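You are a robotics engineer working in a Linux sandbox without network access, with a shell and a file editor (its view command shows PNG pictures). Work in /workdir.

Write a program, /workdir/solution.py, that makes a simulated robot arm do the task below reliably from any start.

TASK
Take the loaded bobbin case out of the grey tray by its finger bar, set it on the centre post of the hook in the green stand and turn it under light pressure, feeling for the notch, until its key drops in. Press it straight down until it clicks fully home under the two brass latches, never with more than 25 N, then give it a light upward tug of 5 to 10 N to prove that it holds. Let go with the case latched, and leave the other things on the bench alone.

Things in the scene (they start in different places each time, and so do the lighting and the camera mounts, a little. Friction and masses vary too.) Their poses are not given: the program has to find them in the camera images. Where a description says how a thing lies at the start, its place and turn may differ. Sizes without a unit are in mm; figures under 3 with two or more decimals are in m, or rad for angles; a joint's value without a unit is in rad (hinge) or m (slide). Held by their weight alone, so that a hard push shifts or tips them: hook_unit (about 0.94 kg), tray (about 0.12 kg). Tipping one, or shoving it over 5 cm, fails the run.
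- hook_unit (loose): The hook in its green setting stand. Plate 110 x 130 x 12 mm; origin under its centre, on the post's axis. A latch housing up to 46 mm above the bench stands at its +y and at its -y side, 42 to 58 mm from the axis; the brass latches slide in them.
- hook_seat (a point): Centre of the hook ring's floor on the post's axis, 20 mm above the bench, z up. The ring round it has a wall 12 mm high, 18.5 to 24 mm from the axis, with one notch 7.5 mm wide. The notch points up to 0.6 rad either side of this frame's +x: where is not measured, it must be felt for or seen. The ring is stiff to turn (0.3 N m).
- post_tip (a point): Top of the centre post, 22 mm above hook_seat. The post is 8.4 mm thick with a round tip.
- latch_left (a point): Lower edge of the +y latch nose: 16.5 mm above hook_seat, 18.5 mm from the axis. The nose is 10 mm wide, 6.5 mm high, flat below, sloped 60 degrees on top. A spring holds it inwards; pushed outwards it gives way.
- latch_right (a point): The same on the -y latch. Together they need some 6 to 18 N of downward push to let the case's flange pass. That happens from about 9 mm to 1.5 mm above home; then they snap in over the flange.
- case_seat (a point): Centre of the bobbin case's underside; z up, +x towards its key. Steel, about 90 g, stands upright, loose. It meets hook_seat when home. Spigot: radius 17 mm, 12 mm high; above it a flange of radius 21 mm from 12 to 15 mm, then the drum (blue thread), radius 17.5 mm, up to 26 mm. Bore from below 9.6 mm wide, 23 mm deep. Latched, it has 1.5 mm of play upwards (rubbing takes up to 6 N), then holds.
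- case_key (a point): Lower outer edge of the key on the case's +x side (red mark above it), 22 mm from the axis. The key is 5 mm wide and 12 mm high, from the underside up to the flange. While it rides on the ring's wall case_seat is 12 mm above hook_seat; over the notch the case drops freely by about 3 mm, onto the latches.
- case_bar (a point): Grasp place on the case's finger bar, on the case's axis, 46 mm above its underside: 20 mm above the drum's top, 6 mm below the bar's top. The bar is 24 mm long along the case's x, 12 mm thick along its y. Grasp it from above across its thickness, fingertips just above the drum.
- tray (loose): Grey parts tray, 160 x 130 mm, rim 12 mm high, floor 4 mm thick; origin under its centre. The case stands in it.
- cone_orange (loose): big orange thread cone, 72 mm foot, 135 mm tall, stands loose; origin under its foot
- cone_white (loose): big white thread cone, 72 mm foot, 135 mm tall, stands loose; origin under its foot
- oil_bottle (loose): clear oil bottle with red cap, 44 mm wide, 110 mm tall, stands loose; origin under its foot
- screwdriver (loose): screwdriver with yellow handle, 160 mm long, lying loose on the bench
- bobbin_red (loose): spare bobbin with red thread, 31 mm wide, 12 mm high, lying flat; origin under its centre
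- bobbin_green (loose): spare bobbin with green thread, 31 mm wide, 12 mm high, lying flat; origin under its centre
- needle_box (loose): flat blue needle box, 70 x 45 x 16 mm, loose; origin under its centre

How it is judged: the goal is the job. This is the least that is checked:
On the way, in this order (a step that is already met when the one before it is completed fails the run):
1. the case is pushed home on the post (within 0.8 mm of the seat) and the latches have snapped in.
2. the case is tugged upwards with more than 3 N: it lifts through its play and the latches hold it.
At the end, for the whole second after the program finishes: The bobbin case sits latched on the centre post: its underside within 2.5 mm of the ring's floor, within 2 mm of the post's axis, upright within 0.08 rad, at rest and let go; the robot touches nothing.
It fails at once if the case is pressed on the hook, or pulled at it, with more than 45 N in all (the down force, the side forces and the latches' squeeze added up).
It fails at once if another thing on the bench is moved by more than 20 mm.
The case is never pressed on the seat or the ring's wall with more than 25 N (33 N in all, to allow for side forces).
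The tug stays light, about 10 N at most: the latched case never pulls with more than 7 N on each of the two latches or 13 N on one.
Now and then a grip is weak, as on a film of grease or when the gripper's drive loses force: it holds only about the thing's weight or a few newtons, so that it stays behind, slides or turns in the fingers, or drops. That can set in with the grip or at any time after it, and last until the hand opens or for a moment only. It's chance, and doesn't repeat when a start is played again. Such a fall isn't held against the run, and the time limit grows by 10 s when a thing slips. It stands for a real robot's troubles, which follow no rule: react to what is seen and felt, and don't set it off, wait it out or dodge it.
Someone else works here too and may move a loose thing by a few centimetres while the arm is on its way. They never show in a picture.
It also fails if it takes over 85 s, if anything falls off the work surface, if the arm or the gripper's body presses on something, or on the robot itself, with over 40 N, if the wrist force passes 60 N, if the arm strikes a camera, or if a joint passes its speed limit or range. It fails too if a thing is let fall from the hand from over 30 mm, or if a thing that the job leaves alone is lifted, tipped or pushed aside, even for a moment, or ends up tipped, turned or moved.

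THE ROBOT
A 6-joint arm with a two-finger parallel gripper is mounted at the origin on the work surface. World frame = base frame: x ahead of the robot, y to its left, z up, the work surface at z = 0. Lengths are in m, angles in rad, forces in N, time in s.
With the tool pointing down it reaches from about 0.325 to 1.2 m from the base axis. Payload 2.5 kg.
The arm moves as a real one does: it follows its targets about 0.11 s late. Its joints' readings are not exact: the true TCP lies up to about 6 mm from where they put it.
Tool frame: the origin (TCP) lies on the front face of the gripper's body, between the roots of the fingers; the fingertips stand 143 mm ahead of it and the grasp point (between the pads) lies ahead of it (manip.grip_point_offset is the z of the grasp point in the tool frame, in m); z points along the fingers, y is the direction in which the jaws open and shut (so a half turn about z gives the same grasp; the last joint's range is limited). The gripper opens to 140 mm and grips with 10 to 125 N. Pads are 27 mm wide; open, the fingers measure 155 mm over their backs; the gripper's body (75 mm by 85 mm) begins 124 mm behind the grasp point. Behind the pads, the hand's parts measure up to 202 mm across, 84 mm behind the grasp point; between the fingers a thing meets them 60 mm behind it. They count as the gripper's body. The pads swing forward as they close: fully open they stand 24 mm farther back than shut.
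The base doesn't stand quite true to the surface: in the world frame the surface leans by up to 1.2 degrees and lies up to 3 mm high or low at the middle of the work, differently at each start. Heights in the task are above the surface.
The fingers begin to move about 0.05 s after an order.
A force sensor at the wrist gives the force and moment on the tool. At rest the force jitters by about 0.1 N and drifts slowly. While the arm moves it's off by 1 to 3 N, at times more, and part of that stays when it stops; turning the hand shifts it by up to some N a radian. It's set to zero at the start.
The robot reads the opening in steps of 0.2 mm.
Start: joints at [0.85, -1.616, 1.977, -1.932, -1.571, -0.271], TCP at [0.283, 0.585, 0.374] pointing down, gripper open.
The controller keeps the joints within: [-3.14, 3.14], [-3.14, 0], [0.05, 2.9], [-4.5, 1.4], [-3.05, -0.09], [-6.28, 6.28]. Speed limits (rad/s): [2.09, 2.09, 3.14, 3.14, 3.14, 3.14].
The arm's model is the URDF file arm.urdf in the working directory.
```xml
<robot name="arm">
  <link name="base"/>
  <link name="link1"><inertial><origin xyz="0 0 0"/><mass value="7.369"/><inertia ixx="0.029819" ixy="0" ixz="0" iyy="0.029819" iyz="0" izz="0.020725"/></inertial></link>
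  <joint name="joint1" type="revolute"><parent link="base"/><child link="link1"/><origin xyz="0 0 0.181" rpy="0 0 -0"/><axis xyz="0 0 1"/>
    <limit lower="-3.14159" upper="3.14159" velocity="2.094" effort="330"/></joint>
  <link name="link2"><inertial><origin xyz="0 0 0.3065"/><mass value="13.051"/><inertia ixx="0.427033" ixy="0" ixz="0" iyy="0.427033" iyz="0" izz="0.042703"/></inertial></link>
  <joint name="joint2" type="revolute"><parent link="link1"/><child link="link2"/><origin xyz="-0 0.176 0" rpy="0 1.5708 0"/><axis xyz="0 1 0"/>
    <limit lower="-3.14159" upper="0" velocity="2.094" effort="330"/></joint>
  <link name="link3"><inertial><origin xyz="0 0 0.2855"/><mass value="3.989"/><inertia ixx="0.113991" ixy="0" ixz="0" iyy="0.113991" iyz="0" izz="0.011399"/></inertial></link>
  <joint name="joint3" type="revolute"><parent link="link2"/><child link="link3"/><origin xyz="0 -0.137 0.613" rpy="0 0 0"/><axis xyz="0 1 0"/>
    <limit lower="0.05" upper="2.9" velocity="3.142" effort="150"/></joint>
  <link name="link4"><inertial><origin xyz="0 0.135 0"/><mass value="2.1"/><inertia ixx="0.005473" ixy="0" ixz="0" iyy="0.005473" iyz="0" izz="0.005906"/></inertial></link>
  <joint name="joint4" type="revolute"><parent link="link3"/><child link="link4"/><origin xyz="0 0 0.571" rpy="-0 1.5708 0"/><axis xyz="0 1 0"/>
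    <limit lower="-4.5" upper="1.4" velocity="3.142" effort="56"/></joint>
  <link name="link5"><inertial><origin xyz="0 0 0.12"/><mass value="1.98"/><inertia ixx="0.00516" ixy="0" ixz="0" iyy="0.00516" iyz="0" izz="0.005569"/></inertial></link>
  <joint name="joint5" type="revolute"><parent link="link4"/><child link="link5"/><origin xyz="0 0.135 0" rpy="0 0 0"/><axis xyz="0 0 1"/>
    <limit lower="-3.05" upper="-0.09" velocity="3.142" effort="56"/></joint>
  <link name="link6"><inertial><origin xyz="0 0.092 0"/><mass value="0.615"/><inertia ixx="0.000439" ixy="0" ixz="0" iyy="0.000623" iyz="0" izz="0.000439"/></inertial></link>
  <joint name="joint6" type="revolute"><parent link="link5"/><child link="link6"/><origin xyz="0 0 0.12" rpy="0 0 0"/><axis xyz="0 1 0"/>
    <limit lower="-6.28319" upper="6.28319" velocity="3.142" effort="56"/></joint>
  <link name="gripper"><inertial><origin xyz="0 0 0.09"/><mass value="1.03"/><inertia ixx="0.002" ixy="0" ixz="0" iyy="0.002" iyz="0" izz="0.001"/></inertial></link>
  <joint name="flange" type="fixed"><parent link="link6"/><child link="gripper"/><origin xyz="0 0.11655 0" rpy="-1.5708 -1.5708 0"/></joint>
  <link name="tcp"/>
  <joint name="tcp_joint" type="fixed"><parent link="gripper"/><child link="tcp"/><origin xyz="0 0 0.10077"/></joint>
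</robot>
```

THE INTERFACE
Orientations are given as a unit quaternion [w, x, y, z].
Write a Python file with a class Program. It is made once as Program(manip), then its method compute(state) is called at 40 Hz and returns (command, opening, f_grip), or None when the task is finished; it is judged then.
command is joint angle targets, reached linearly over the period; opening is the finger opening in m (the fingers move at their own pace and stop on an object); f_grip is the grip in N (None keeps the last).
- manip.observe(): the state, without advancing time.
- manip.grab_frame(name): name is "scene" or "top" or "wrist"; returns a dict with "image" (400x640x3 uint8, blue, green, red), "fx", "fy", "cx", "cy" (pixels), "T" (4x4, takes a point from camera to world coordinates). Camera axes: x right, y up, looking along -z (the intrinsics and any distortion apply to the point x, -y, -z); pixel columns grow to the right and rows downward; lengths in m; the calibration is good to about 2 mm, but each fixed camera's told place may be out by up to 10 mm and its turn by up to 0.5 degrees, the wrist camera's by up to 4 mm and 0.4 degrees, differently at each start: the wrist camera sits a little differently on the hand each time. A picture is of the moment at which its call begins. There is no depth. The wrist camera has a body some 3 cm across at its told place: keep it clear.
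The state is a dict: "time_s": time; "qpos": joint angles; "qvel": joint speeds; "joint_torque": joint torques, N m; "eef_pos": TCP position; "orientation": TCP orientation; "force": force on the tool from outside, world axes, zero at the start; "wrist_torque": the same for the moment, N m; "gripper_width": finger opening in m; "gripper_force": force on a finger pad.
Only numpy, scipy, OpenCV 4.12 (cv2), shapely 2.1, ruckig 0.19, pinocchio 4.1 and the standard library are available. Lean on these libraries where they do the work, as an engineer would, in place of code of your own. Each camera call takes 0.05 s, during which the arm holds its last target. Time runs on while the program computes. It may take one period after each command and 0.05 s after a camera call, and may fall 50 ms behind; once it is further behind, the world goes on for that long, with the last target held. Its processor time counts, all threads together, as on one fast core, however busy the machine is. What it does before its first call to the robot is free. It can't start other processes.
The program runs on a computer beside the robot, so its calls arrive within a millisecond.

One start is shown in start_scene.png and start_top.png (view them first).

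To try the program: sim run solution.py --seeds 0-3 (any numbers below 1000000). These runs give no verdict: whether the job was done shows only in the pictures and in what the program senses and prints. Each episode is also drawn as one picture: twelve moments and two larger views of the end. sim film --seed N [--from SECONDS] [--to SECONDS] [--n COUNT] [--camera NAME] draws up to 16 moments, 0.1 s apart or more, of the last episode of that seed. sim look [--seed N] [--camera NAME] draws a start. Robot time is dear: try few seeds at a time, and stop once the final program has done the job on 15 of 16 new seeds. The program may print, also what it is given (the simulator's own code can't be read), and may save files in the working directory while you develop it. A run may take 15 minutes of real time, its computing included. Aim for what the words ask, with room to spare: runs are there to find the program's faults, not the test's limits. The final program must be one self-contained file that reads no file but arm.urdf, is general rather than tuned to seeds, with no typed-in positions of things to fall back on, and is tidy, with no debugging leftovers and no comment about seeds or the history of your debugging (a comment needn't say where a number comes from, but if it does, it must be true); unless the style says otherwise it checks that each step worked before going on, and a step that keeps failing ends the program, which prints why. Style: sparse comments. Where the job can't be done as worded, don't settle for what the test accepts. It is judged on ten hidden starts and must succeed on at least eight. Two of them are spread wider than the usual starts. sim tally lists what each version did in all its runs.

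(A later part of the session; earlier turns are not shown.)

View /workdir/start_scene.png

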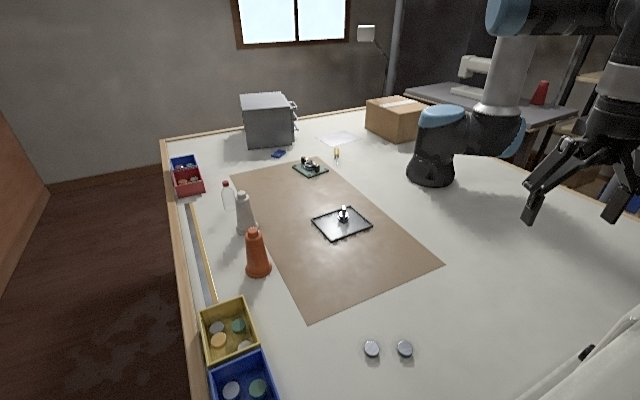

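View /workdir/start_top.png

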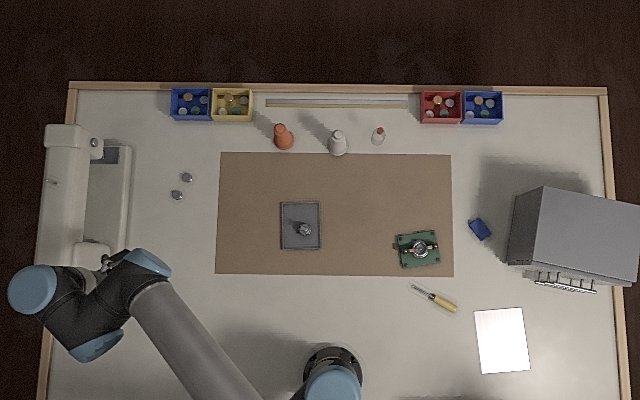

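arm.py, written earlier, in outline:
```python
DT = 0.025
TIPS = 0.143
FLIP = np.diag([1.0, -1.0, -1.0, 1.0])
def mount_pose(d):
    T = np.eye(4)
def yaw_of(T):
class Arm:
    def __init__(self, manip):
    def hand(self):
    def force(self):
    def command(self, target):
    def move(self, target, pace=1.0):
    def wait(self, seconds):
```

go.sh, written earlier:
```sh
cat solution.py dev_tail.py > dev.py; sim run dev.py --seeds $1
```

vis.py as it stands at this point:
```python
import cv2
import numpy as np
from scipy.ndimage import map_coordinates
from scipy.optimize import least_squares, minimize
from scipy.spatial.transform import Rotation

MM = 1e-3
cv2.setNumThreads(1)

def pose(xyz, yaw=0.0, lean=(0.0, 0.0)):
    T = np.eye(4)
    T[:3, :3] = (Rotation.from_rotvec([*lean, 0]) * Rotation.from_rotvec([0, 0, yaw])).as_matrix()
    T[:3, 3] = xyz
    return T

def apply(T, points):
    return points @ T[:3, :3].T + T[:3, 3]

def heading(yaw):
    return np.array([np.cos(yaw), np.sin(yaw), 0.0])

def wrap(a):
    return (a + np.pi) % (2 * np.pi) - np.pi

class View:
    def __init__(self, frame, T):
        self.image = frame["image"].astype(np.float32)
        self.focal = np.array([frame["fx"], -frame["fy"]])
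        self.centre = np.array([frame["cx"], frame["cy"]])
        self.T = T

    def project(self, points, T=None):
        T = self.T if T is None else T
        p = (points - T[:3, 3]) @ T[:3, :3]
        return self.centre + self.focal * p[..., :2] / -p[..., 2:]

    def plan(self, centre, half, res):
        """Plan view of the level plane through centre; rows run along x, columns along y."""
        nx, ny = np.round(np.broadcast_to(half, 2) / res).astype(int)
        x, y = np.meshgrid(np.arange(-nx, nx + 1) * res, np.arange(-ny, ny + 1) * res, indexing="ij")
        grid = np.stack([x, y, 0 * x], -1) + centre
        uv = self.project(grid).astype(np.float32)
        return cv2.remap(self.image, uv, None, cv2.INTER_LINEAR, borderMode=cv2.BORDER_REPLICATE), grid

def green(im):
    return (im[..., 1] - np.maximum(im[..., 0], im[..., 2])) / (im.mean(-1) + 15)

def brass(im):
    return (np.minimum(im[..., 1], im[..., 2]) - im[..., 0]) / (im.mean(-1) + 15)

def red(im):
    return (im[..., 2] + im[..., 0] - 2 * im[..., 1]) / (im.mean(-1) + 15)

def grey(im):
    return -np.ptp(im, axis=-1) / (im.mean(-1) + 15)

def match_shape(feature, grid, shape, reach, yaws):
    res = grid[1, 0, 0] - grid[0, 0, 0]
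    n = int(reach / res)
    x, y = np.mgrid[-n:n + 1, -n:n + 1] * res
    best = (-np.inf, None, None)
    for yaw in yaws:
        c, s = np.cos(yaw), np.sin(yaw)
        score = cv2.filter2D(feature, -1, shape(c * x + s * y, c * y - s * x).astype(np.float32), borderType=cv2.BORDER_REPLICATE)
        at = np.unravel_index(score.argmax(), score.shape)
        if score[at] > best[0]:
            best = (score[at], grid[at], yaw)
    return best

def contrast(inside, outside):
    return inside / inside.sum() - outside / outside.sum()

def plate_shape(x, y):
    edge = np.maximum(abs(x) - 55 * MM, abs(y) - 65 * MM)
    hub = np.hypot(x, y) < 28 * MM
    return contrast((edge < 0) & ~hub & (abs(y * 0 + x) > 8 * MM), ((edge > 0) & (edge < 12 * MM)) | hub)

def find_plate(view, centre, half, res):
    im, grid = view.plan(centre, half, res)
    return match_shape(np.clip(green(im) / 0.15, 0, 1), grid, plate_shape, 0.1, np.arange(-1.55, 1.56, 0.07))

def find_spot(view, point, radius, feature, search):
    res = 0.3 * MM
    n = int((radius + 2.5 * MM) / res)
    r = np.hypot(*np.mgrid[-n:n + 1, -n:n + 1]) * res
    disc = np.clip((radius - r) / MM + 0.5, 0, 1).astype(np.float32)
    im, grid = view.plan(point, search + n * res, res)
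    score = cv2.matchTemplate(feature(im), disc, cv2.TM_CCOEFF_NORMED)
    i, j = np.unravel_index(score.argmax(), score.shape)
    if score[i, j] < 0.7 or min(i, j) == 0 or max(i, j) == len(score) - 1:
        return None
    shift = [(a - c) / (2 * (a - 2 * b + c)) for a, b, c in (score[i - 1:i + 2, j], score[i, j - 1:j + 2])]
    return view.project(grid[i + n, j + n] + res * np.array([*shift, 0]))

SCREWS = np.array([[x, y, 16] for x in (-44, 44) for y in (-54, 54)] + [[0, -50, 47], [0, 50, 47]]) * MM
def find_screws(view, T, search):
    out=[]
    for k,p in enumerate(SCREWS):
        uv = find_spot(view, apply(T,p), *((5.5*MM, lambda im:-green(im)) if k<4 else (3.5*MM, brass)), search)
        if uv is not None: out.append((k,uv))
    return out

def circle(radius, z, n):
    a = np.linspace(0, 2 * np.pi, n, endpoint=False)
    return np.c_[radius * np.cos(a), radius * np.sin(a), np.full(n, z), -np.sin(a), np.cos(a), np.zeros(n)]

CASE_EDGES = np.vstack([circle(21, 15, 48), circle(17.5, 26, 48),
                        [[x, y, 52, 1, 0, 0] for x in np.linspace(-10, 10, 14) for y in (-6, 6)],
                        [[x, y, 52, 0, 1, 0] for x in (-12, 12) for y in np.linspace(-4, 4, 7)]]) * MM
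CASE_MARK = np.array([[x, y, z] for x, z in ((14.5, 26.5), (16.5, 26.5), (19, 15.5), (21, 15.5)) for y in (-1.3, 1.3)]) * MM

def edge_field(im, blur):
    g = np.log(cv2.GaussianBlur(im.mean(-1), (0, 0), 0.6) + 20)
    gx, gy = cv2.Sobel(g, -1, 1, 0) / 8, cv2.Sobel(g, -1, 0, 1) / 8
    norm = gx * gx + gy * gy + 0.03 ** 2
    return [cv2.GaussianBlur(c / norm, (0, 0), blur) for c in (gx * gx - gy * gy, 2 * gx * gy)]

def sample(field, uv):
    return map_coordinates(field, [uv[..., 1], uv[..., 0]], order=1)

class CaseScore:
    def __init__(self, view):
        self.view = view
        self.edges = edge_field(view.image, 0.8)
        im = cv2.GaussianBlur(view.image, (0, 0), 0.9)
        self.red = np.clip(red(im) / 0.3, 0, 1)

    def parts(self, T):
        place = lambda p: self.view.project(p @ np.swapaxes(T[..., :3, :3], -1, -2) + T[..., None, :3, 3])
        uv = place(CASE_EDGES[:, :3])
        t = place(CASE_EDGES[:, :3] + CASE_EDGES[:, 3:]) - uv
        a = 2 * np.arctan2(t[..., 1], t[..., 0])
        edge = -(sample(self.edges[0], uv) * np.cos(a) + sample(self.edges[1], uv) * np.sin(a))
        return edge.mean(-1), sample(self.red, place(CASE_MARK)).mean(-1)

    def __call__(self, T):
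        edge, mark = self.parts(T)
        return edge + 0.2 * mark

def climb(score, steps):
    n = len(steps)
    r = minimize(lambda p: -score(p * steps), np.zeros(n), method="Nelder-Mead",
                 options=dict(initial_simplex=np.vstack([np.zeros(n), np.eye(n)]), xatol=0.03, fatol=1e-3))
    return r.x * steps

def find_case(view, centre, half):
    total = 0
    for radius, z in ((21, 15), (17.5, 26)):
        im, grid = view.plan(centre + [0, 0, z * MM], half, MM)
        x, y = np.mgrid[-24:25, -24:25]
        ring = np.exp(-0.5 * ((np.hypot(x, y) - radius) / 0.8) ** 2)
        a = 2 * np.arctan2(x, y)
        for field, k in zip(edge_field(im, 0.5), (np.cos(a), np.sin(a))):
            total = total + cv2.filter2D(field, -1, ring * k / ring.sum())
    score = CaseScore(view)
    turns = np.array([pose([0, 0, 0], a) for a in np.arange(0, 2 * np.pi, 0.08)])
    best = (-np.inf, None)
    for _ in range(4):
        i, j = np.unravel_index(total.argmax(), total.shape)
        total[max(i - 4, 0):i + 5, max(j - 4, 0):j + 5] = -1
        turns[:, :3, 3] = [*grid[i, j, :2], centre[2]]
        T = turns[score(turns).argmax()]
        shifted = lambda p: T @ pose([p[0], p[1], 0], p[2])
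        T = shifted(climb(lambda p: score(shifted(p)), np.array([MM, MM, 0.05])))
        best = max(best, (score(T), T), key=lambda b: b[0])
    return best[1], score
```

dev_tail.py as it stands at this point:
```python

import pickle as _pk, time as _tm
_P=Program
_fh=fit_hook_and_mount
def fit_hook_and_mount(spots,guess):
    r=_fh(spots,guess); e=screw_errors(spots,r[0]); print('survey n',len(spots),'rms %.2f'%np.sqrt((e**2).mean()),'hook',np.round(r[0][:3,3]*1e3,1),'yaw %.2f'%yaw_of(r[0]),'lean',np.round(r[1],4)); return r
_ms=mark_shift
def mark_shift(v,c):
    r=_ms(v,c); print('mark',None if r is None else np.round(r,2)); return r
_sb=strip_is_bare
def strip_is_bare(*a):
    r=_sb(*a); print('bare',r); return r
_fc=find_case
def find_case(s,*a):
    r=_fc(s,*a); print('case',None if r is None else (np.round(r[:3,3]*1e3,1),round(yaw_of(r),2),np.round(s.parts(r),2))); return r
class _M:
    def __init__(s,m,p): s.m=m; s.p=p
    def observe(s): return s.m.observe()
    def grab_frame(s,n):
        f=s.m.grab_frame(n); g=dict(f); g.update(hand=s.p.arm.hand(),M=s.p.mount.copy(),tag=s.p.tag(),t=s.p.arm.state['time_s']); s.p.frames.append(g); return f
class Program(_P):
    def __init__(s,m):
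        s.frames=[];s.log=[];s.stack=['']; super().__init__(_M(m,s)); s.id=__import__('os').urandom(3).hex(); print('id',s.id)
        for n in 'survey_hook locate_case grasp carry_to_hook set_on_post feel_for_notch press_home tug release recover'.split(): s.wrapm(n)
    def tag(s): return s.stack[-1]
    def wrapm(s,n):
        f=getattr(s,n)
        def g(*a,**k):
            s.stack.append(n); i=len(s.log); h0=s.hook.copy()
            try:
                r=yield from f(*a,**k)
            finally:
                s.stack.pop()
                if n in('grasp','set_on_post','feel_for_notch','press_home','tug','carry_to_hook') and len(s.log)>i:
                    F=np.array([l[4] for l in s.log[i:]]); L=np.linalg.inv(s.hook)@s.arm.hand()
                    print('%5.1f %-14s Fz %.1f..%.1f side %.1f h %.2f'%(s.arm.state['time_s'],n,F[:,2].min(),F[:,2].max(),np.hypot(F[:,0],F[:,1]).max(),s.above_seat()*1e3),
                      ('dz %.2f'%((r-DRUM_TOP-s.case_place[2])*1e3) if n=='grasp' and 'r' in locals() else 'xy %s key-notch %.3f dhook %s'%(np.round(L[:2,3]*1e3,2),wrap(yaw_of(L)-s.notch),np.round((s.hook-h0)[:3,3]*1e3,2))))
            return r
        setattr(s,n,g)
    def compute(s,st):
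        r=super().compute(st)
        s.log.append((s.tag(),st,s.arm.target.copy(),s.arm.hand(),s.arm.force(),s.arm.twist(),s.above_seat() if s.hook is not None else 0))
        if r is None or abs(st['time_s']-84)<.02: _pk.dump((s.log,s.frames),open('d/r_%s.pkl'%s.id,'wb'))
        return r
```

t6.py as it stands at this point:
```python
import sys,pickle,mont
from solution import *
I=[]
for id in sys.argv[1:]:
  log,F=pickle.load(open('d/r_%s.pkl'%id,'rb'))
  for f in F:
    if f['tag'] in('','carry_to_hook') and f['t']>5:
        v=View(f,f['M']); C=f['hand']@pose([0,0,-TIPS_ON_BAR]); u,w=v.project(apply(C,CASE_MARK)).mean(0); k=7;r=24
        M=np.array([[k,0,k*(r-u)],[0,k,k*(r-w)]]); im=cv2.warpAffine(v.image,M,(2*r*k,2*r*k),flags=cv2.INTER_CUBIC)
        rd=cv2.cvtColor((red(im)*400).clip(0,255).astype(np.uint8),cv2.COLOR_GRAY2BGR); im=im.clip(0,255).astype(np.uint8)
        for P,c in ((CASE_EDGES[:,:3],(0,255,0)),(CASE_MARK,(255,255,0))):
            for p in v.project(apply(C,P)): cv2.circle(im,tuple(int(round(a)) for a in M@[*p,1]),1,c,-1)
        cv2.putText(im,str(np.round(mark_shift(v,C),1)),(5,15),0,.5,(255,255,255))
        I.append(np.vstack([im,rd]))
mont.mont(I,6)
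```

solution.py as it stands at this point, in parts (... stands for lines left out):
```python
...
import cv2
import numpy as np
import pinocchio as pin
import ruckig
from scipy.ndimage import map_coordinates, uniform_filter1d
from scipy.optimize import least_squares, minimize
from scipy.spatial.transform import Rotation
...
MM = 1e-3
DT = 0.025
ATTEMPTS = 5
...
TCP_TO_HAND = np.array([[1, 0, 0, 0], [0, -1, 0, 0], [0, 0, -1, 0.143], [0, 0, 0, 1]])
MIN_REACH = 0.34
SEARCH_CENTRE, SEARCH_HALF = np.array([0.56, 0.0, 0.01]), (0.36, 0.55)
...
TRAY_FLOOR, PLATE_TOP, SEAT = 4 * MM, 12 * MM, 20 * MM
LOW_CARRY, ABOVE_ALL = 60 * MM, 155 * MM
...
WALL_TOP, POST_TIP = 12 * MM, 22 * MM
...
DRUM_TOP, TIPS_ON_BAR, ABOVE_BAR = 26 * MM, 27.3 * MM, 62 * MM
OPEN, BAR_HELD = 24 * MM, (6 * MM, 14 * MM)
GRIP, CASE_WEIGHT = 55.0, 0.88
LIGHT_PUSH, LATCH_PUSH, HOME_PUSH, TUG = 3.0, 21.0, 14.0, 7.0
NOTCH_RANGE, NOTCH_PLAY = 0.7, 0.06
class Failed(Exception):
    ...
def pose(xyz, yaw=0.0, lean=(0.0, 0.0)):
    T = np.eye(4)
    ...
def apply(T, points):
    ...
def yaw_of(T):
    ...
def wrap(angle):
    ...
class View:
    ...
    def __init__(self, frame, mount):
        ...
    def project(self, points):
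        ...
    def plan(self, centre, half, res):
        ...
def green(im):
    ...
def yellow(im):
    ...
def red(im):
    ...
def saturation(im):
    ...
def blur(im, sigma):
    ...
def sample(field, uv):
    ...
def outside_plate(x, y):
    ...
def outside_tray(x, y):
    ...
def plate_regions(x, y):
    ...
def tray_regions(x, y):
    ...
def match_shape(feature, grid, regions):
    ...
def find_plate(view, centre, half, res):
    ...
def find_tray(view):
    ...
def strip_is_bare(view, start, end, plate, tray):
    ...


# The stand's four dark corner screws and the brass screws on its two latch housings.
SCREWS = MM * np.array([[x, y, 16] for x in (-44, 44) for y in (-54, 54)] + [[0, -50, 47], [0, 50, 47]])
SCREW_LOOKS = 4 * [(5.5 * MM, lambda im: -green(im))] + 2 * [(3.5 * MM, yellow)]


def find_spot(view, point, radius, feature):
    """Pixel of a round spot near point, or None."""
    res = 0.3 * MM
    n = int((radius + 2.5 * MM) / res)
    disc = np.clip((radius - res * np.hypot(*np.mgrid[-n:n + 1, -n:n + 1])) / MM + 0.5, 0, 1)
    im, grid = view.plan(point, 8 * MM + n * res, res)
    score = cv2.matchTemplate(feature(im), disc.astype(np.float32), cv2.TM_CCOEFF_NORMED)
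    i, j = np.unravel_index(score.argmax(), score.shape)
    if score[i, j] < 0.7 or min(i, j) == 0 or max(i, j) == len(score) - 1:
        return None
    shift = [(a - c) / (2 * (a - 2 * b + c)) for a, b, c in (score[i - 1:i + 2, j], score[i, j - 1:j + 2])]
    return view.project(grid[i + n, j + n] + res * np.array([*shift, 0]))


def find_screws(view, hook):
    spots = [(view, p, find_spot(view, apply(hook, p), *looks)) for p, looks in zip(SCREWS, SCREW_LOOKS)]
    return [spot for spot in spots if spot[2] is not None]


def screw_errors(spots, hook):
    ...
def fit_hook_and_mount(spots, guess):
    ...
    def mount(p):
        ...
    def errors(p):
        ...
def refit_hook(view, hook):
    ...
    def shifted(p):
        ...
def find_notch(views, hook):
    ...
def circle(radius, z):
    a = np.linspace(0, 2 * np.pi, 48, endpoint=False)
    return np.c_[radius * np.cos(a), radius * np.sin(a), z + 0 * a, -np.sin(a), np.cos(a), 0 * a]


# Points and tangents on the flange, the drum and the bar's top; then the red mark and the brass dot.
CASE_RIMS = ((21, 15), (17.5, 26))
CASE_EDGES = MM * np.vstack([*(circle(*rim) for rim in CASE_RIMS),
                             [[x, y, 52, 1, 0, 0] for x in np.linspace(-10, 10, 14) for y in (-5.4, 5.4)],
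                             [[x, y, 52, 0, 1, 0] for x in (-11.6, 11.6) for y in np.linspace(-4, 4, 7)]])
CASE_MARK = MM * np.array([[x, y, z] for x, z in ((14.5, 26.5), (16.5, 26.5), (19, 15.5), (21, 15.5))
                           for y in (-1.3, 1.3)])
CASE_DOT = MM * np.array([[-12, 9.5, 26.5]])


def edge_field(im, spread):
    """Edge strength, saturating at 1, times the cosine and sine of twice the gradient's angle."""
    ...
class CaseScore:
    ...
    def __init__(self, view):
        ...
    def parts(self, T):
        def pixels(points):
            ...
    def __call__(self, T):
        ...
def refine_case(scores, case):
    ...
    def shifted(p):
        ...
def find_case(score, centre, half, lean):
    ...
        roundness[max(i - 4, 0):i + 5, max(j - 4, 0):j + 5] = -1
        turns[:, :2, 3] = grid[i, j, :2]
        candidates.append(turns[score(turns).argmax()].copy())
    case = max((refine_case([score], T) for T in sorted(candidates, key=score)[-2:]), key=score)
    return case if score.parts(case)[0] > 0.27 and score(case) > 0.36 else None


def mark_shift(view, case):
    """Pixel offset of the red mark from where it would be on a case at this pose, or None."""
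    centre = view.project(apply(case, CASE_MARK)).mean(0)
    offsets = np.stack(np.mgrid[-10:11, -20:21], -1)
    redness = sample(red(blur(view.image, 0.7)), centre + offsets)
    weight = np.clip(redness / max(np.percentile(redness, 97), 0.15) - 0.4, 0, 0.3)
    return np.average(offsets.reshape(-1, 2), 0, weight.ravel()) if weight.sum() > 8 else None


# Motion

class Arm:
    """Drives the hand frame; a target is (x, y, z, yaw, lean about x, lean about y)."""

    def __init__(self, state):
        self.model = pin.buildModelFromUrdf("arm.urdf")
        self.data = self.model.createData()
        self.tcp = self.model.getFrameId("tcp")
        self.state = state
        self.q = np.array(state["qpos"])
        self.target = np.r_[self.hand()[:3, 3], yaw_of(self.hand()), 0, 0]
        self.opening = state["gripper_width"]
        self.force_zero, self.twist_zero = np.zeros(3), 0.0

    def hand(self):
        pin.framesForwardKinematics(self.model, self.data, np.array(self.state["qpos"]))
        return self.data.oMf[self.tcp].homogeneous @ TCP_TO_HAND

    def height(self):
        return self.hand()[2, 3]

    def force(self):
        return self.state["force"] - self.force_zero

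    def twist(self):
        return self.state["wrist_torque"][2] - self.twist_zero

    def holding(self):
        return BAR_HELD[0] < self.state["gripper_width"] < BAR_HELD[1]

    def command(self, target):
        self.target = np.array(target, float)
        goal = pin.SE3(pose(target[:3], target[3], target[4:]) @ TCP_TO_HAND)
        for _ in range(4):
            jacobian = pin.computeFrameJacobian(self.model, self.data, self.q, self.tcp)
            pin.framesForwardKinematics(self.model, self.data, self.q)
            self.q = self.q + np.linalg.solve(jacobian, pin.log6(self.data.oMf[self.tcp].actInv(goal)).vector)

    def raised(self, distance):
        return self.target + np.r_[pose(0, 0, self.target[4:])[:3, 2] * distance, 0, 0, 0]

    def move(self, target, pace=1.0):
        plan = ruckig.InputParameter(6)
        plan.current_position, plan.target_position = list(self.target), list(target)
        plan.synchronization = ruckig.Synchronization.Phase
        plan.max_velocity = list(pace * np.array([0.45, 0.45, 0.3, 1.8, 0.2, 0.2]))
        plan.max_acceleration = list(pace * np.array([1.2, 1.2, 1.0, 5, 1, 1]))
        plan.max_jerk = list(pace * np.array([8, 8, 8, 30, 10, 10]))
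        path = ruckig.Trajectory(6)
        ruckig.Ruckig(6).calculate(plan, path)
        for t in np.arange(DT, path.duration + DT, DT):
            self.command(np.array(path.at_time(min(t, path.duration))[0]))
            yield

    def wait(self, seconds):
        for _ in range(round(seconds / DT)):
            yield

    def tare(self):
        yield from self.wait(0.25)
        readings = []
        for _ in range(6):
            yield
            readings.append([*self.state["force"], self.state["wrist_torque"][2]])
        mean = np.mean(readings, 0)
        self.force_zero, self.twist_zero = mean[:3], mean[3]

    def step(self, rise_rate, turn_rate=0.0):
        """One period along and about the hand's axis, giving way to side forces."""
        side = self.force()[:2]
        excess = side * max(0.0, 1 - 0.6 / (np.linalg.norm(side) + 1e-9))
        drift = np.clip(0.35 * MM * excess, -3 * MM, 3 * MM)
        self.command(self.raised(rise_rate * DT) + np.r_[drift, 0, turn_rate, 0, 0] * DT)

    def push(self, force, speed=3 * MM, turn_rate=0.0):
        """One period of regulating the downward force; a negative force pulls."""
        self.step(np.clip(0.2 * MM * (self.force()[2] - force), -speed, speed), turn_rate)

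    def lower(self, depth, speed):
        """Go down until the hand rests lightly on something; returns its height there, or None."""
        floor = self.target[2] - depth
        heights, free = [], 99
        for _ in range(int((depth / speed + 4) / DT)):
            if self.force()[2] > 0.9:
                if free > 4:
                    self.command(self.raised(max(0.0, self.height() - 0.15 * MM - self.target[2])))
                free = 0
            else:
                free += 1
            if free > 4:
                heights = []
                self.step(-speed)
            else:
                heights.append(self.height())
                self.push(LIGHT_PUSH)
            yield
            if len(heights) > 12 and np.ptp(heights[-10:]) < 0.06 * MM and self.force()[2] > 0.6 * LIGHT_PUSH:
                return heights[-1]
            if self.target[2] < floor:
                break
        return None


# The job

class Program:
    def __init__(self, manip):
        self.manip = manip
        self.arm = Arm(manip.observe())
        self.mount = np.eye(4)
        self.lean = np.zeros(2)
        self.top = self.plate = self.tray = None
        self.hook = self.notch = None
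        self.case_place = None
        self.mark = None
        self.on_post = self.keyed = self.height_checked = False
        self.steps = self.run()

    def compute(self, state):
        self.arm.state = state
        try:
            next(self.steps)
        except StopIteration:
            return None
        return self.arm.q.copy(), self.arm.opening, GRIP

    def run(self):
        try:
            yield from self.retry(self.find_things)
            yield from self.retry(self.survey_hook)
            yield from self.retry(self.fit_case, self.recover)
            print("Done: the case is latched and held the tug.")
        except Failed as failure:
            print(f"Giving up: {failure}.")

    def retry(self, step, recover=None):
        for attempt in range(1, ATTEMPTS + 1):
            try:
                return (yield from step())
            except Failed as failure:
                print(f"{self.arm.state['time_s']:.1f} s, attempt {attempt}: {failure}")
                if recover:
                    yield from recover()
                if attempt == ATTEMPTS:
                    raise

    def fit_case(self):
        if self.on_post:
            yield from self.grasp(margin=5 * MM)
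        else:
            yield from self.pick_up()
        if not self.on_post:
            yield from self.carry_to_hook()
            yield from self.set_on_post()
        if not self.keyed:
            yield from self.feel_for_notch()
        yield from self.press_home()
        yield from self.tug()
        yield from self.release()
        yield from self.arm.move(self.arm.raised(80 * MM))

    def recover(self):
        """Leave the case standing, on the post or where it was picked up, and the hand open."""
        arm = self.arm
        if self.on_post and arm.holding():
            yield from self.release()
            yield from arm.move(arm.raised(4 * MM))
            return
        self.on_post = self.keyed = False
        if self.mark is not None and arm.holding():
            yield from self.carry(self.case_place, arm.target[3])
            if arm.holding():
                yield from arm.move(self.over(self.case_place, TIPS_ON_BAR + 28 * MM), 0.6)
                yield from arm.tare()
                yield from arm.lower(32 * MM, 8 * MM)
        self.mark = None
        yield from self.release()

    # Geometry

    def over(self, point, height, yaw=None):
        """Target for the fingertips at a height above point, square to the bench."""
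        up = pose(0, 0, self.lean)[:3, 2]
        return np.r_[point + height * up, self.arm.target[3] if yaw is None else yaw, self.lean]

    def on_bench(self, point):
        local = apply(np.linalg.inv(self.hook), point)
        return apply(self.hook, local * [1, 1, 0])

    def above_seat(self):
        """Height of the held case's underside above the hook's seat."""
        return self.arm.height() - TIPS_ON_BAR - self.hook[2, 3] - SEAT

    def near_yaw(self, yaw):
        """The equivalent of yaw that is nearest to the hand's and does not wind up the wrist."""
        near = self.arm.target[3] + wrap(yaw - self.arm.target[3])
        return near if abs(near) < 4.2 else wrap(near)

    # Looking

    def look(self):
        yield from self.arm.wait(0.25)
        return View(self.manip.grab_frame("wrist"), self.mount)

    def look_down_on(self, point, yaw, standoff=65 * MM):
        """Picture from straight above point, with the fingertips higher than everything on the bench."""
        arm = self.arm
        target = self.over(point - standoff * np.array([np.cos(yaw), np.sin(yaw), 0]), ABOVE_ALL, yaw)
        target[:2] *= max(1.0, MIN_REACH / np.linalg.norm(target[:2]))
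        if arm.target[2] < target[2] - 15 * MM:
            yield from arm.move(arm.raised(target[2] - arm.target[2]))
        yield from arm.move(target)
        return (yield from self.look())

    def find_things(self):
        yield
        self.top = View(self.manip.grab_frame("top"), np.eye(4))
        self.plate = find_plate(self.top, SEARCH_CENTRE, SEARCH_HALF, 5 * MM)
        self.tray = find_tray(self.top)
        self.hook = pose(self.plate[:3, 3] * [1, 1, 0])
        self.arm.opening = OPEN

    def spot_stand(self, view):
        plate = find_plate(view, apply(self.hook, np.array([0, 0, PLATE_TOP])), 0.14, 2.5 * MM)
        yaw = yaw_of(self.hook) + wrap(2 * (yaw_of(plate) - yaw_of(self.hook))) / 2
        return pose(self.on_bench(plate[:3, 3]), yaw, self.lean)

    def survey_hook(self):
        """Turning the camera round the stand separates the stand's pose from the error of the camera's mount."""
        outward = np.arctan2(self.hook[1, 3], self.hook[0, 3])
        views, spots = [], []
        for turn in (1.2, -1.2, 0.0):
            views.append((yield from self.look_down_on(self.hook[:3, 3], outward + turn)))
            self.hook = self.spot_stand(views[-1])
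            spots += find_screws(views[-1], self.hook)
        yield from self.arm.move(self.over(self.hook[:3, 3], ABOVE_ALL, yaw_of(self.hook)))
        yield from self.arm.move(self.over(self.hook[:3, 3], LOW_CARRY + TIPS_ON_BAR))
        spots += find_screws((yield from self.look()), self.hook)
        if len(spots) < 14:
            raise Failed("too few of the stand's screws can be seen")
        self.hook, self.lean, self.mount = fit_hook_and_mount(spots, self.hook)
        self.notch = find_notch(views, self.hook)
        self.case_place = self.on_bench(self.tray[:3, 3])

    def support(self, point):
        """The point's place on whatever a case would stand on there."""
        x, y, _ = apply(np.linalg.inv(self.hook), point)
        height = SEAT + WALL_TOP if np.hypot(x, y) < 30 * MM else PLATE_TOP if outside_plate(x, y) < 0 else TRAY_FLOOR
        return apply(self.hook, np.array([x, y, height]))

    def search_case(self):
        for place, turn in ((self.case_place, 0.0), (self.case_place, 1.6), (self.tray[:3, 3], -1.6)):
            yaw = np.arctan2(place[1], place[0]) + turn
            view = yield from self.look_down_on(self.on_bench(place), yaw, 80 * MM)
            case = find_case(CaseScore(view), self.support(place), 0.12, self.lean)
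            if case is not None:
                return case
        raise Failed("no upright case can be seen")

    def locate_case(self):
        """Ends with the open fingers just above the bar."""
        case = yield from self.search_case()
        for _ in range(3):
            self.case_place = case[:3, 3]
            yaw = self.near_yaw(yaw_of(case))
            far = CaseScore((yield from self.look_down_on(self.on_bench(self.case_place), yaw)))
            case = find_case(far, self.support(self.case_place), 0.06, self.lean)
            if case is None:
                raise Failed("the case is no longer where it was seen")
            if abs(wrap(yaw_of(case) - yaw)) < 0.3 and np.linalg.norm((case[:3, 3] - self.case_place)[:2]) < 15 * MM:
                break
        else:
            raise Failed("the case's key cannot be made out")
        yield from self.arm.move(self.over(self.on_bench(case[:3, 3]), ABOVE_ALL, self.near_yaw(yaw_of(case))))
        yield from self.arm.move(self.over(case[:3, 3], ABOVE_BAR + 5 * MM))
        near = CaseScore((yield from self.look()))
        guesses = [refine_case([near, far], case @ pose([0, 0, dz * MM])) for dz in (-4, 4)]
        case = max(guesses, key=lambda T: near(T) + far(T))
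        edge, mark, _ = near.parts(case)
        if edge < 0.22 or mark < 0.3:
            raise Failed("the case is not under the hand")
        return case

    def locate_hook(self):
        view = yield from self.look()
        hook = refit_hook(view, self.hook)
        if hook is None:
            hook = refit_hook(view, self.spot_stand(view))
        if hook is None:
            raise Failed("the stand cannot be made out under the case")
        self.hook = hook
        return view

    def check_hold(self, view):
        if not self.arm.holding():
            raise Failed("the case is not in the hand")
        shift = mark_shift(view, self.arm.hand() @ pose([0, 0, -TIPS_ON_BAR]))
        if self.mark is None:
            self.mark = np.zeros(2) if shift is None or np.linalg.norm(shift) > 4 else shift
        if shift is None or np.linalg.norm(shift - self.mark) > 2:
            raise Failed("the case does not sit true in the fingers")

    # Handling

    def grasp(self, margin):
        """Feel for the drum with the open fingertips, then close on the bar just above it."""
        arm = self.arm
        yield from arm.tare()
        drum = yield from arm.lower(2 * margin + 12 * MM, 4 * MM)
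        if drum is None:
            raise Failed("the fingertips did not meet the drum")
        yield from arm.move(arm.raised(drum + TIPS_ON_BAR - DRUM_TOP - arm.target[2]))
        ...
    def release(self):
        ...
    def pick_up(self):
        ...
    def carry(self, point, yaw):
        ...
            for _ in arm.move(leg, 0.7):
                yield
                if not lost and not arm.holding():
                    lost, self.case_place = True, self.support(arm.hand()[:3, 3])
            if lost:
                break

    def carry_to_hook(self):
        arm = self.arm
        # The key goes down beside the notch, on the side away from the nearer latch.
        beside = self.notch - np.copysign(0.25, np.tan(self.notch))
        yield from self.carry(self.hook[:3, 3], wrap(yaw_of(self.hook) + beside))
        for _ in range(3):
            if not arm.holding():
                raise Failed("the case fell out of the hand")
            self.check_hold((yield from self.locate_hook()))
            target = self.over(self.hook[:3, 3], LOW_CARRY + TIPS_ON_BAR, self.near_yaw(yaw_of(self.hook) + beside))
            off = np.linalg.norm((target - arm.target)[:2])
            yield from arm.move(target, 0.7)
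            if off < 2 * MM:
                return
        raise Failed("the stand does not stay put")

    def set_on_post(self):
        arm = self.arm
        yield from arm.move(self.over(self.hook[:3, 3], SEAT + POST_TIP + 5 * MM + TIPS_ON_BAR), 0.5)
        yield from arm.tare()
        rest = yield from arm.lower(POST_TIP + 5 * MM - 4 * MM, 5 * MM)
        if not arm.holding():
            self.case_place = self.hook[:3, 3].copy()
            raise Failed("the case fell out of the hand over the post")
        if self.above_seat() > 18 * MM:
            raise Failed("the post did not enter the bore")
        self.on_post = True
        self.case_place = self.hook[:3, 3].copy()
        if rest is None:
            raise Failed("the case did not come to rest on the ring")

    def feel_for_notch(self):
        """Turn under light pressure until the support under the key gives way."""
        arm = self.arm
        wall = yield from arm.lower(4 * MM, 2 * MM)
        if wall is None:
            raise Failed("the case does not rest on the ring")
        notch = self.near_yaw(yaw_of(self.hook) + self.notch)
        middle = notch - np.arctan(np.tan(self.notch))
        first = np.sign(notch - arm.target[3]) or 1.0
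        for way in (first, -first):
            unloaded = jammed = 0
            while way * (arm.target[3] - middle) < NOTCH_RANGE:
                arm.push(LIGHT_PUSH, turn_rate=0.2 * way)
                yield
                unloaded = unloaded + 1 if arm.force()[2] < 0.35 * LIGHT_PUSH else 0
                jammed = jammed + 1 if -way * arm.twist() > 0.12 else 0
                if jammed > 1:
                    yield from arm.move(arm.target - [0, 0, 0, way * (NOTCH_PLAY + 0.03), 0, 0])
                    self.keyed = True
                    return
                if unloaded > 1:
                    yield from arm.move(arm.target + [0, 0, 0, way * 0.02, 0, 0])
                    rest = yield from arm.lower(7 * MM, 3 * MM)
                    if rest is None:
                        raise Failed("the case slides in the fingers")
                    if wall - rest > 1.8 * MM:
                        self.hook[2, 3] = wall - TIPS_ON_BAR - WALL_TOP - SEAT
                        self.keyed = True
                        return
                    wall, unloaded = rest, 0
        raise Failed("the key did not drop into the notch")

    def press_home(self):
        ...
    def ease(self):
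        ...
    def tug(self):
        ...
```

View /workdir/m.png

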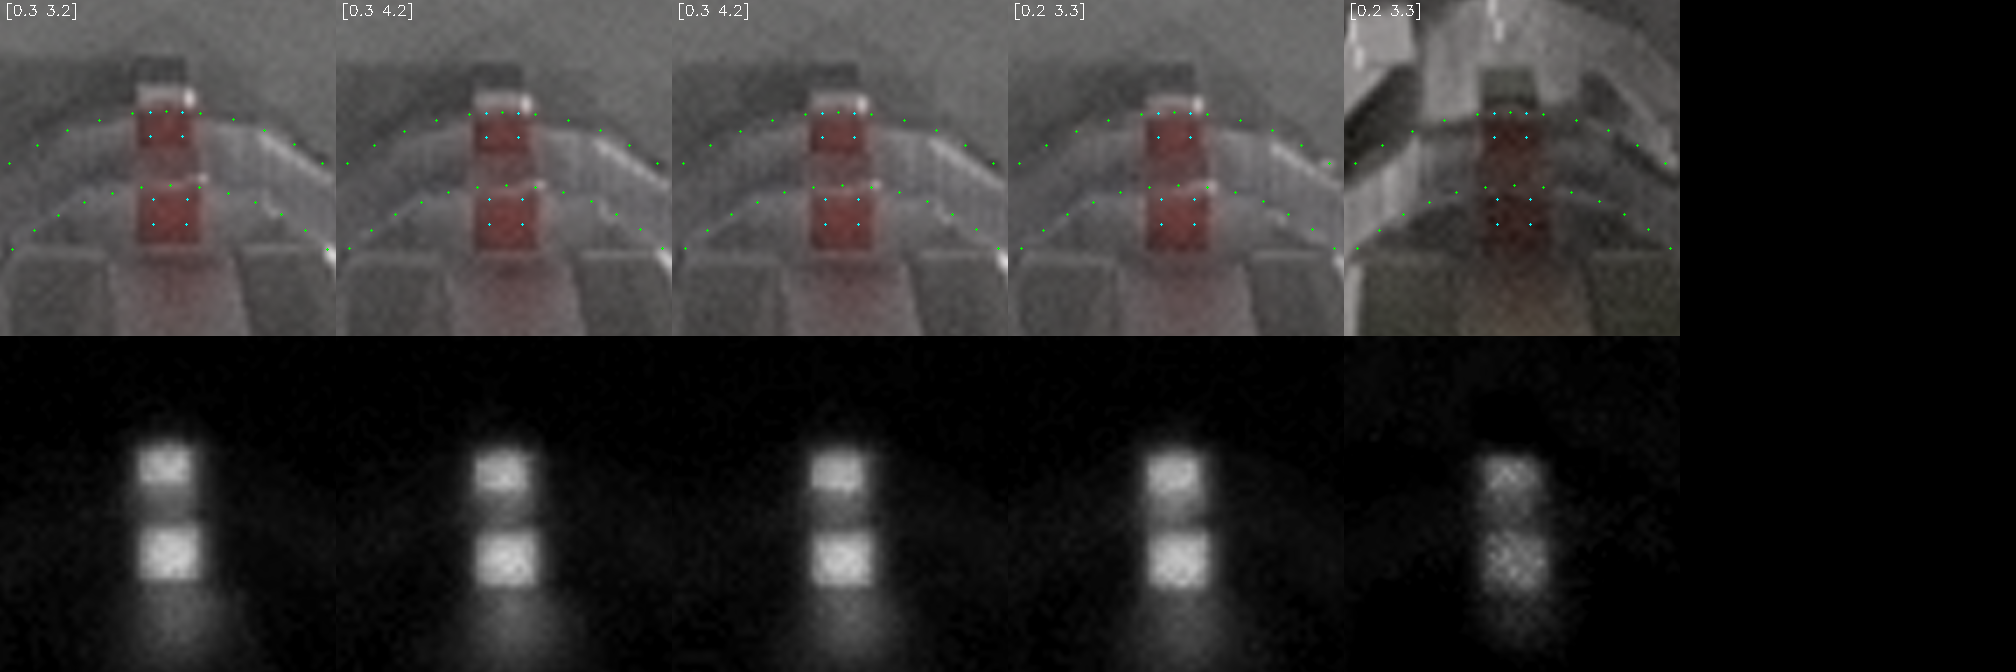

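```bash
cd /workdir; cat > ed.py <<'E'
import re
s=open('solution.py').read()
def rep(a,b):
    global s
    assert s.count(a)==1,(s.count(a),a); s=s.replace(a,b)
def between(a,b,new):
    global s
    i=s.index(a); j=s.index(b,i); s=s[:i]+new+s[j:]
E
cat > e2.py <<'E'
exec(open('ed.py').read())
between('def find_spot(','def find_screws','''def best_match(field, template, least):
    """Offset in rows and columns from the field's middle to where the template fits best, or None."""
    score = cv2.matchTemplate(field.astype(np.float32), template.astype(np.float32), cv2.TM_CCOEFF_NORMED)
    i, j = np.unravel_index(score.argmax(), score.shape)
    if score[i, j] < least or i in (0, score.shape[0] - 1) or j in (0, score.shape[1] - 1):
        return None
    fine = [(a - c) / (2 * (a - 2 * b + c)) for a, b, c in (score[i - 1:i + 2, j], score[i, j - 1:j + 2])]
    return np.array([i, j]) + fine - (np.array(score.shape) - 1) / 2


def find_spot(view, point, radius, feature):
    """Pixel of a round spot near point, or None."""
    res = 0.3 * MM
    n = int((radius + 2.5 * MM) / res)
    disc = np.clip((radius - res * np.hypot(*np.mgrid[-n:n + 1, -n:n + 1])) / MM + 0.5, 0, 1)
    offset = best_match(feature(view.plan(point, 8 * MM + n * res, res)[0]), disc, 0.7)
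    return None if offset is None else view.project(point + np.r_[res * offset, 0])


''')
between('CASE_MARK =','CASE_DOT','''MARK_PATCHES = MM * np.array([[15, 0, 26.3], [19.8, 0, 15.3]])
CASE_MARK = np.array([p + [x * MM, y * MM, 0] for p in MARK_PATCHES for x in (-1, 1) for y in (-1.3, 1.3)])
''')
between('def mark_shift','# Motion','''def mark_shift(view, case):
    """How far forwards and to the left the red mark of the held case appears from its nominal place, or None."""
    patches = view.project(apply(case, MARK_PATCHES))
    centre = patches.mean(0)
    scale = np.linalg.norm(view.project(apply(case, MARK_PATCHES + [0, MM, 0])) - patches, axis=1).mean() / MM
    row, col = np.mgrid[-17:18, -10:11]
    template = sum(np.clip(2.2 * MM * scale + 0.5 - np.maximum(abs(col - u), abs(row - v)), 0, 1)
                   for u, v in patches - centre)
    field = cv2.getRectSubPix(red(blur(view.image, 0.7)), (37, 59), tuple(centre))
    offset = best_match(field, template, 0.6)
    return None if offset is None else -offset / scale


''')
between('    def check_hold','    # Handling','''    def check_hold(self, view):
        """Returns the case's offset along the hand's x; fails if it has slid or swung since the grasp."""
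        if not self.arm.holding():
            raise Failed("the case is not in the hand")
        shift = mark_shift(view, self.arm.hand() @ pose([0, 0, -TIPS_ON_BAR]))
        if shift is None or np.linalg.norm(shift) > 3.5 * MM:
            raise Failed("the case does not sit true in the fingers")
        if self.mark is None:
            self.mark = shift
        if np.linalg.norm(shift - self.mark) > 1.0 * MM:
            raise Failed("the case has slipped in the fingers")
        return self.mark[0]

''')
rep('''            self.check_hold((yield from self.locate_hook()))
            target = self.over(self.hook[:3, 3], LOW_CARRY + TIPS_ON_BAR, self.near_yaw(yaw_of(self.hook) + beside))
''','''            offset = self.check_hold((yield from self.locate_hook()))
            yaw = self.near_yaw(yaw_of(self.hook) + beside)
            target = self.over(self.hook[:3, 3] - offset * heading(yaw), LOW_CARRY + TIPS_ON_BAR, yaw)
''')
rep('''arm.move(self.over(self.hook[:3, 3], SEAT + POST_TIP + 5 * MM + TIPS_ON_BAR), 0.5)''','''arm.move(arm.raised(SEAT + POST_TIP + 5 * MM - LOW_CARRY), 0.5)''')
rep('POST_TIP + 5 * MM - 4 * MM','POST_TIP')
rep('standoff * np.array([np.cos(yaw), np.sin(yaw), 0])','standoff * heading(yaw)')
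rep('def wrap(','''def heading(yaw):
    return np.array([np.cos(yaw), np.sin(yaw), 0.0])


def wrap(''')
rep('''                    yield from arm.move(arm.target + [0, 0, 0, way * 0.02, 0, 0])
''','''                    # The key starts to sink at the notch's edge; turn on to its middle.
                    onward = np.clip(way * (notch - arm.target[3]), 0.03, 0.12)
                    yield from arm.move(arm.target + [0, 0, 0, way * onward, 0, 0], 0.3)
''')
rep('0.2 * MM * (self.force()[2] - force)','0.28 * MM * (self.force()[2] - force)')
rep('''        if self.mark is not None and arm.holding():
''','''        if arm.holding():
''')
open('solution.py','w').write(s)
E
python3 e2.py; sed -i "s/np.round(r,2)); return r/np.round(r*1e3,2)); return r/" dev_tail.py; sed -i 's/mark_shift(v,C),1/mark_shift(v,C)*1e3,2/' t6.py; python3 - <<'E'
import pickle
from solution import *
log,F=pickle.load(open('d/r_217039057.pkl','rb'))
for f in F[8:]:
    if f['tag'] in('','carry_to_hook'): print(mark_shift(View(f,f['M']),f['hand']@pose([0,0,-TIPS_ON_BAR]))*1e3)
E
sh go.sh 0-5
```

```text
[-0.44129664 -0.05906476]
[-0.90780777 -0.10572128]
[-0.94364467 -0.10362363]
[-1.07912219 -0.07976908]
[-1.24524252 -0.09835364]
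seed 0: ran (39.18 s, 0.05 s of it while the program computed)
  peaks (forces smoothed over 0.04 s; joint_speed as a share of its limit): {'wrist_N': 11.73, 'joint_speed': 0.64}
  printed:
    id 4e4182
    survey n 23 rms 0.27 hook [ 470.7 -150.6    2.3] yaw -0.38 lean [0.0055 0.0179]
    case (array([484. , 362.6,   9. ]), np.float64(-2.48), array([0.56, 0.85, 0.69]))
    case (array([482.9, 362.6,   8.8]), np.float64(-2.46), array([0.51, 0.78, 0.64]))
     19.1 grasp          Fz -0.5..3.2 side 2.4 h -9.91 dz 0.95
    mark [-1.35 -0.06]
    bare True
    mark [-0.7  -0.24]
     22.8 carry_to_hook  Fz -3.3..2.5 side 4.4 h 39.91 xy [ 0.5  -0.01] key-notch 0.248 dhook [ 0.05 -0.44 -0.  ]
     26.4 set_on_post    Fz -0.8..4.4 side 2.5 h 15.72 xy [ 1.23 -0.41] key-notch 0.250 dhook [0. 0. 0.]
     30.2 feel_for_notch Fz -0.8..3.0 side 1.4 h 7.13 xy [ 1.14 -0.4 ] key-notch -0.000 dhook [0.   0.   3.71]
     33.4 press_home     Fz -4.2..12.4 side 4.2 h -0.28 xy [ 0.89 -0.34] key-notch 0.000 dhook [0. 0. 0.]
     36.6 tug            Fz -7.0..12.7 side 2.8 h 0.73 xy [ 0.25 -0.17] key-notch -0.000 dhook [0. 0. 0.]
    Done: the case is latched and held the tug.
seed 1: ran (38.95 s)
  peaks (forces smoothed over 0.04 s; joint_speed as a share of its limit): {'wrist_N': 12.33, 'joint_speed': 0.66}
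  printed:
    id bc5cff
    survey n 22 rms 0.20 hook [432.4 101.    2.2] yaw 0.37 lean [0.0016 0.014 ]
    case (array([ 582.3, -204.5,    3.7]), np.float64(2.51), array([0.51, 0.73, 0.48]))
    case (array([ 581.9, -204.1,    3.6]), np.float64(2.52), array([0.5 , 0.76, 0.44]))
     18.1 grasp          Fz -1.0..5.3 side 1.9 h -17.12 dz 0.25
    mark [-1.1   0.06]
    bare True
    mark [-1.28  0.04]
     21.8 carry_to_hook  Fz -2.6..1.6 side 4.9 h 39.92 xy [0.51 0.09] key-notch -0.249 dhook [ 0.08  0.15 -0.  ]
     26.0 set_on_post    Fz -0.8..5.3 side 2.2 h 12.92 xy [1.   0.12] key-notch -0.250 dhook [0. 0. 0.]
     29.8 feel_for_notch Fz -0.6..3.0 side 1.2 h 8.11 xy [0.98 0.23] key-notch 0.000 dhook [0.   0.   0.92]
     33.1 press_home     Fz -6.5..13.0 side 4.2 h 0.06 xy [1.01 0.45] key-notch 0.000 dhook [0. 0. 0.]
     36.4 tug            Fz -6.9..13.0 side 2.4 h 1.72 xy [0.24 0.89] key-notch 0.000 dhook [0. 0. 0.]
    Done: the case is latched and held the tug.
seed 2: ran (41.25 s)
  peaks (forces smoothed over 0.04 s; joint_speed as a share of its limit): {'wrist_N': 11.79, 'joint_speed': 0.62}; upsets: ['hook_unit was moved 19 mm at 2.2 s']
  printed:
    id fb80a2
    survey n 23 rms 0.19 hook [ 590.1 -272.7   -5.2] yaw -0.32 lean [0.0153 0.0104]
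    case (array([563.9, 243.1,   6.6]), np.float64(3.06), array([0.51, 0.48, 0.63]))
    case (array([563.5, 243.1,   7. ]), np.float64(3.04), array([0.5 , 0.88, 0.59]))
     18.9 grasp          Fz -0.5..3.9 side 1.0 h -6.52 dz 1.58
    mark [-1.39 -0.35]
    bare True
    mark [-0.56 -0.41]
     23.8 carry_to_hook  Fz -2.6..2.8 side 3.8 h 39.89 xy [0.63 0.16] key-notch -0.250 dhook [-0.02 -0.24 -0.  ]
     27.2 set_on_post    Fz -0.8..5.1 side 3.1 h 16.28 xy [ 1.12 -0.01] key-notch -0.250 dhook [0. 0. 0.]
     31.5 feel_for_notch Fz -0.4..2.8 side 1.8 h 7.31 xy [1.03 0.3 ] key-notch 0.000 dhook [0.   0.   4.27]
     34.9 press_home     Fz -3.4..12.5 side 5.0 h -0.28 xy [0.76 0.15] key-notch 0.000 dhook [0. 0. 0.]
     38.7 tug            Fz -7.1..12.8 side 2.5 h 0.92 xy [0.   0.45] key-notch 0.000 dhook [0. 0. 0.]
    Done: the case is latched and held the tug.
seed 3: ran (40.6 s, 0.12 s of it while the program computed)
  peaks (forces smoothed over 0.04 s; joint_speed as a share of its limit): {'wrist_N': 13.51, 'joint_speed': 0.64}; upsets: ['hook_unit was moved 25 mm at 1.0 s']
  printed:
    id 18acf1
    survey n 20 rms 0.32 hook [517.1 175.6   1.4] yaw 0.07 lean [ 0.004  -0.0069]
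    case (array([ 451. , -261.5,    3.2]), np.float64(-0.76), array([0.5 , 0.93, 0.59]))
    case (array([ 450.7, -261.1,    3.2]), np.float64(-0.78), array([0.49, 0.97, 0.53]))
     16.9 grasp          Fz -0.4..4.3 side 1.4 h -21.03 dz 0.46
    mark [-0.3  -0.31]
    bare True
    mark [-0.11 -0.39]
     20.4 carry_to_hook  Fz -2.1..1.5 side 3.7 h 39.91 xy [-0.13 -0.01] key-notch -0.251 dhook [0.38 0.03 0.  ]
     27.6 set_on_post    Fz -0.9..5.4 side 3.5 h 10.36 xy [-1.01  0.15] key-notch -0.250 dhook [0. 0. 0.]
     31.4 feel_for_notch Fz -0.4..3.0 side 1.4 h 7.93 xy [-1.05  0.1 ] key-notch -0.000 dhook [ 0.    0.   -1.65]
     34.7 press_home     Fz -5.1..13.7 side 6.4 h -0.06 xy [-1.26  0.3 ] key-notch 0.000 dhook [0. 0. 0.]
     38.0 tug            Fz -6.9..12.8 side 3.4 h 1.51 xy [-2.12  0.39] key-notch -0.000 dhook [0. 0. 0.]
    Done: the case is latched and held the tug.
seed 4: stopped at 85.00 s: out of time (85.0 s, 0.13 s of it while the program computed)
  peaks (forces smoothed over 0.04 s; joint_speed as a share of its limit): {'wrist_N': 7.48, 'joint_speed': 0.66}
  printed:
    id c546a5
    survey n 22 rms 0.19 hook [ 456.7 -107.4    2. ] yaw -0.32 lean [-0.0028  0.0306]
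    case (array([6.381e+02, 1.533e+02, 3.000e-01]), np.float64(1.18), array([0.52, 1.  , 0.45]))
    case (array([ 6.377e+02,  1.530e+02, -4.000e-01]), np.float64(1.22), array([0.53, 0.98, 0.52]))
     15.8 grasp          Fz -0.6..4.3 side 1.0 h -14.68 dz 6.58
    mark [-0.75 -0.54]
    bare True
    mark [-0.45 -0.44]
     19.1 carry_to_hook  Fz -3.0..2.4 side 3.6 h 39.91 xy [0.26 0.04] key-notch -0.250 dhook [ 0.29  0.02 -0.01]
     22.0 set_on_post    Fz -0.7..1.9 side 1.8 h 18.41 xy [0.64 0.1 ] key-notch -0.250 dhook [0. 0. 0.]
    22.0 s, attempt 1: the post did not enter the bore
    bare True
    case (array([638.3, 152.9,   6.2]), np.float64(-0.22), array([0.52, 0.98, 0.66]))
    case (array([638.1, 153.1,   6.2]), np.float64(-0.22), array([0.52, 0.99, 0.62]))
     39.1 grasp          Fz -0.5..4.1 side 0.9 h -21.42 dz -1.90
    mark [-0.65 -0.06]
    bare True
    mark [-0.63 -0.09]
     42.0 carry_to_hook  Fz -2.3..1.4 side 3.9 h 39.89 xy [0.22 0.07] key-notch -0.249 dhook [-0.07  0.07  0.  ]
     45.0 set_on_post    Fz -0.7..1.9 side 1.6 h 18.17 xy [0.49 0.05] key-notch -0.250 dhook [0. 0. 0.]
    45.0 s, attempt 2: the post did not enter the bore
    bare True
    case (array([638.3, 152.8,   6.2]), np.float64(-0.23), array([0.51, 0.98, 0.65]))
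    case (array([638.2, 153.2,   6.2]), np.float64(-0.24), array([0.53, 0.99, 0.58]))
     62.2 grasp          Fz -0.4..3.9 side 1.0 h -21.40 dz -2.02
    mark [-0.88 -0.07]
    bare True
    mark [-0.73 -0.08]
     65.0 carry_to_hook  Fz -1.6..2.7 side 3.4 h 39.90 xy [0.34 0.12] key-notch -0.250 dhook [-0.02 -0.04  0.  ]
     69.0 set_on_post    Fz -1.0..2.4 side 1.9 h 18.15 xy [0.62 0.05] key-notch -0.250 dhook [0. 0. 0.]
    69.0 s, attempt 3: the post did not enter the bore
    bare True
    case (array([638.2, 152.3,   6.2]), np.float64(-0.22), array([0.51, 0.98, 0.64]))
    case (array([638. , 152.6,   6.3]), np.float64(-0.22), array([0.52, 0.99, 0.63]))
     85.0 grasp          Fz -0.5..3.6 side 1.1 h -22.96 xy [ 88.42 304.25] key-notch -0.243 dhook [0. 0. 0.]
seed 5: ran (50.37 s, 0.07 s of it while the program computed)
  peaks (forces smoothed over 0.04 s; joint_speed as a share of its limit): {'wrist_N': 13.11, 'joint_speed': 0.64}
  printed:
    id f05a94
    survey n 21 rms 0.36 hook [560.4 165.8   2.1] yaw -0.16 lean [0.0322 0.0178]
    case (array([460.8, -58.7,   1.1]), np.float64(-3.08), array([0.56, 0.94, 0.77]))
    case (array([460.9, -58.1,   0.7]), np.float64(-3.08), array([0.48, 0.95, 0.74]))
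     17.8 grasp          Fz -0.5..5.1 side 1.3 h -18.23 dz 1.48
    mark [-1.19 -0.11]
    bare True
    mark [-1.46 -0.3 ]
     22.5 carry_to_hook  Fz -2.5..2.9 side 4.8 h 39.88 xy [0.57 0.24] key-notch -0.249 dhook [ 0.3   0.   -0.01]
     26.6 set_on_post    Fz -1.3..3.3 side 1.5 h 12.75 xy [1.05 0.44] key-notch -0.250 dhook [0. 0. 0.]
     31.4 feel_for_notch Fz -0.3..3.0 side 1.6 h 6.98 xy [0.81 0.92] key-notch 0.000 dhook [0.   0.   0.74]
     35.1 press_home     Fz -0.8..12.5 side 3.8 h -2.19 xy [0.84 1.06] key-notch 0.000 dhook [0. 0. 0.]
     38.6 tug            Fz -1.7..12.9 side 2.4 h 1.75 xy [-0.1   0.88] key-notch 0.000 dhook [0. 0. 0.]
    38.6 s, attempt 1: the tug was not held: the fingers slid or the latches are not in
     43.3 grasp          Fz -0.2..5.4 side 1.5 h -0.56 dz 19.73
     44.1 press_home     Fz 1.6..13.8 side 4.4 h -0.76 xy [0.25 1.01] key-notch 0.000 dhook [0. 0. 0.]
     47.8 tug            Fz -6.8..12.8 side 2.4 h 0.70 xy [-0.71  0.85] key-notch 0.000 dhook [0. 0. 0.]
    Done: the case is latched and held the tug.
seed 0 drawn, picture: /workdir/pics/film_14_0.png
seed 1 drawn, picture: /workdir/pics/film_14_1.png
seed 2 drawn, picture: /workdir/pics/film_14_2.png
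seed 3 drawn, picture: /workdir/pics/film_14_3.png
seed 4 drawn, picture: /workdir/pics/film_14_4.png
seed 5 drawn, picture: /workdir/pics/film_14_5.png
6 run
```

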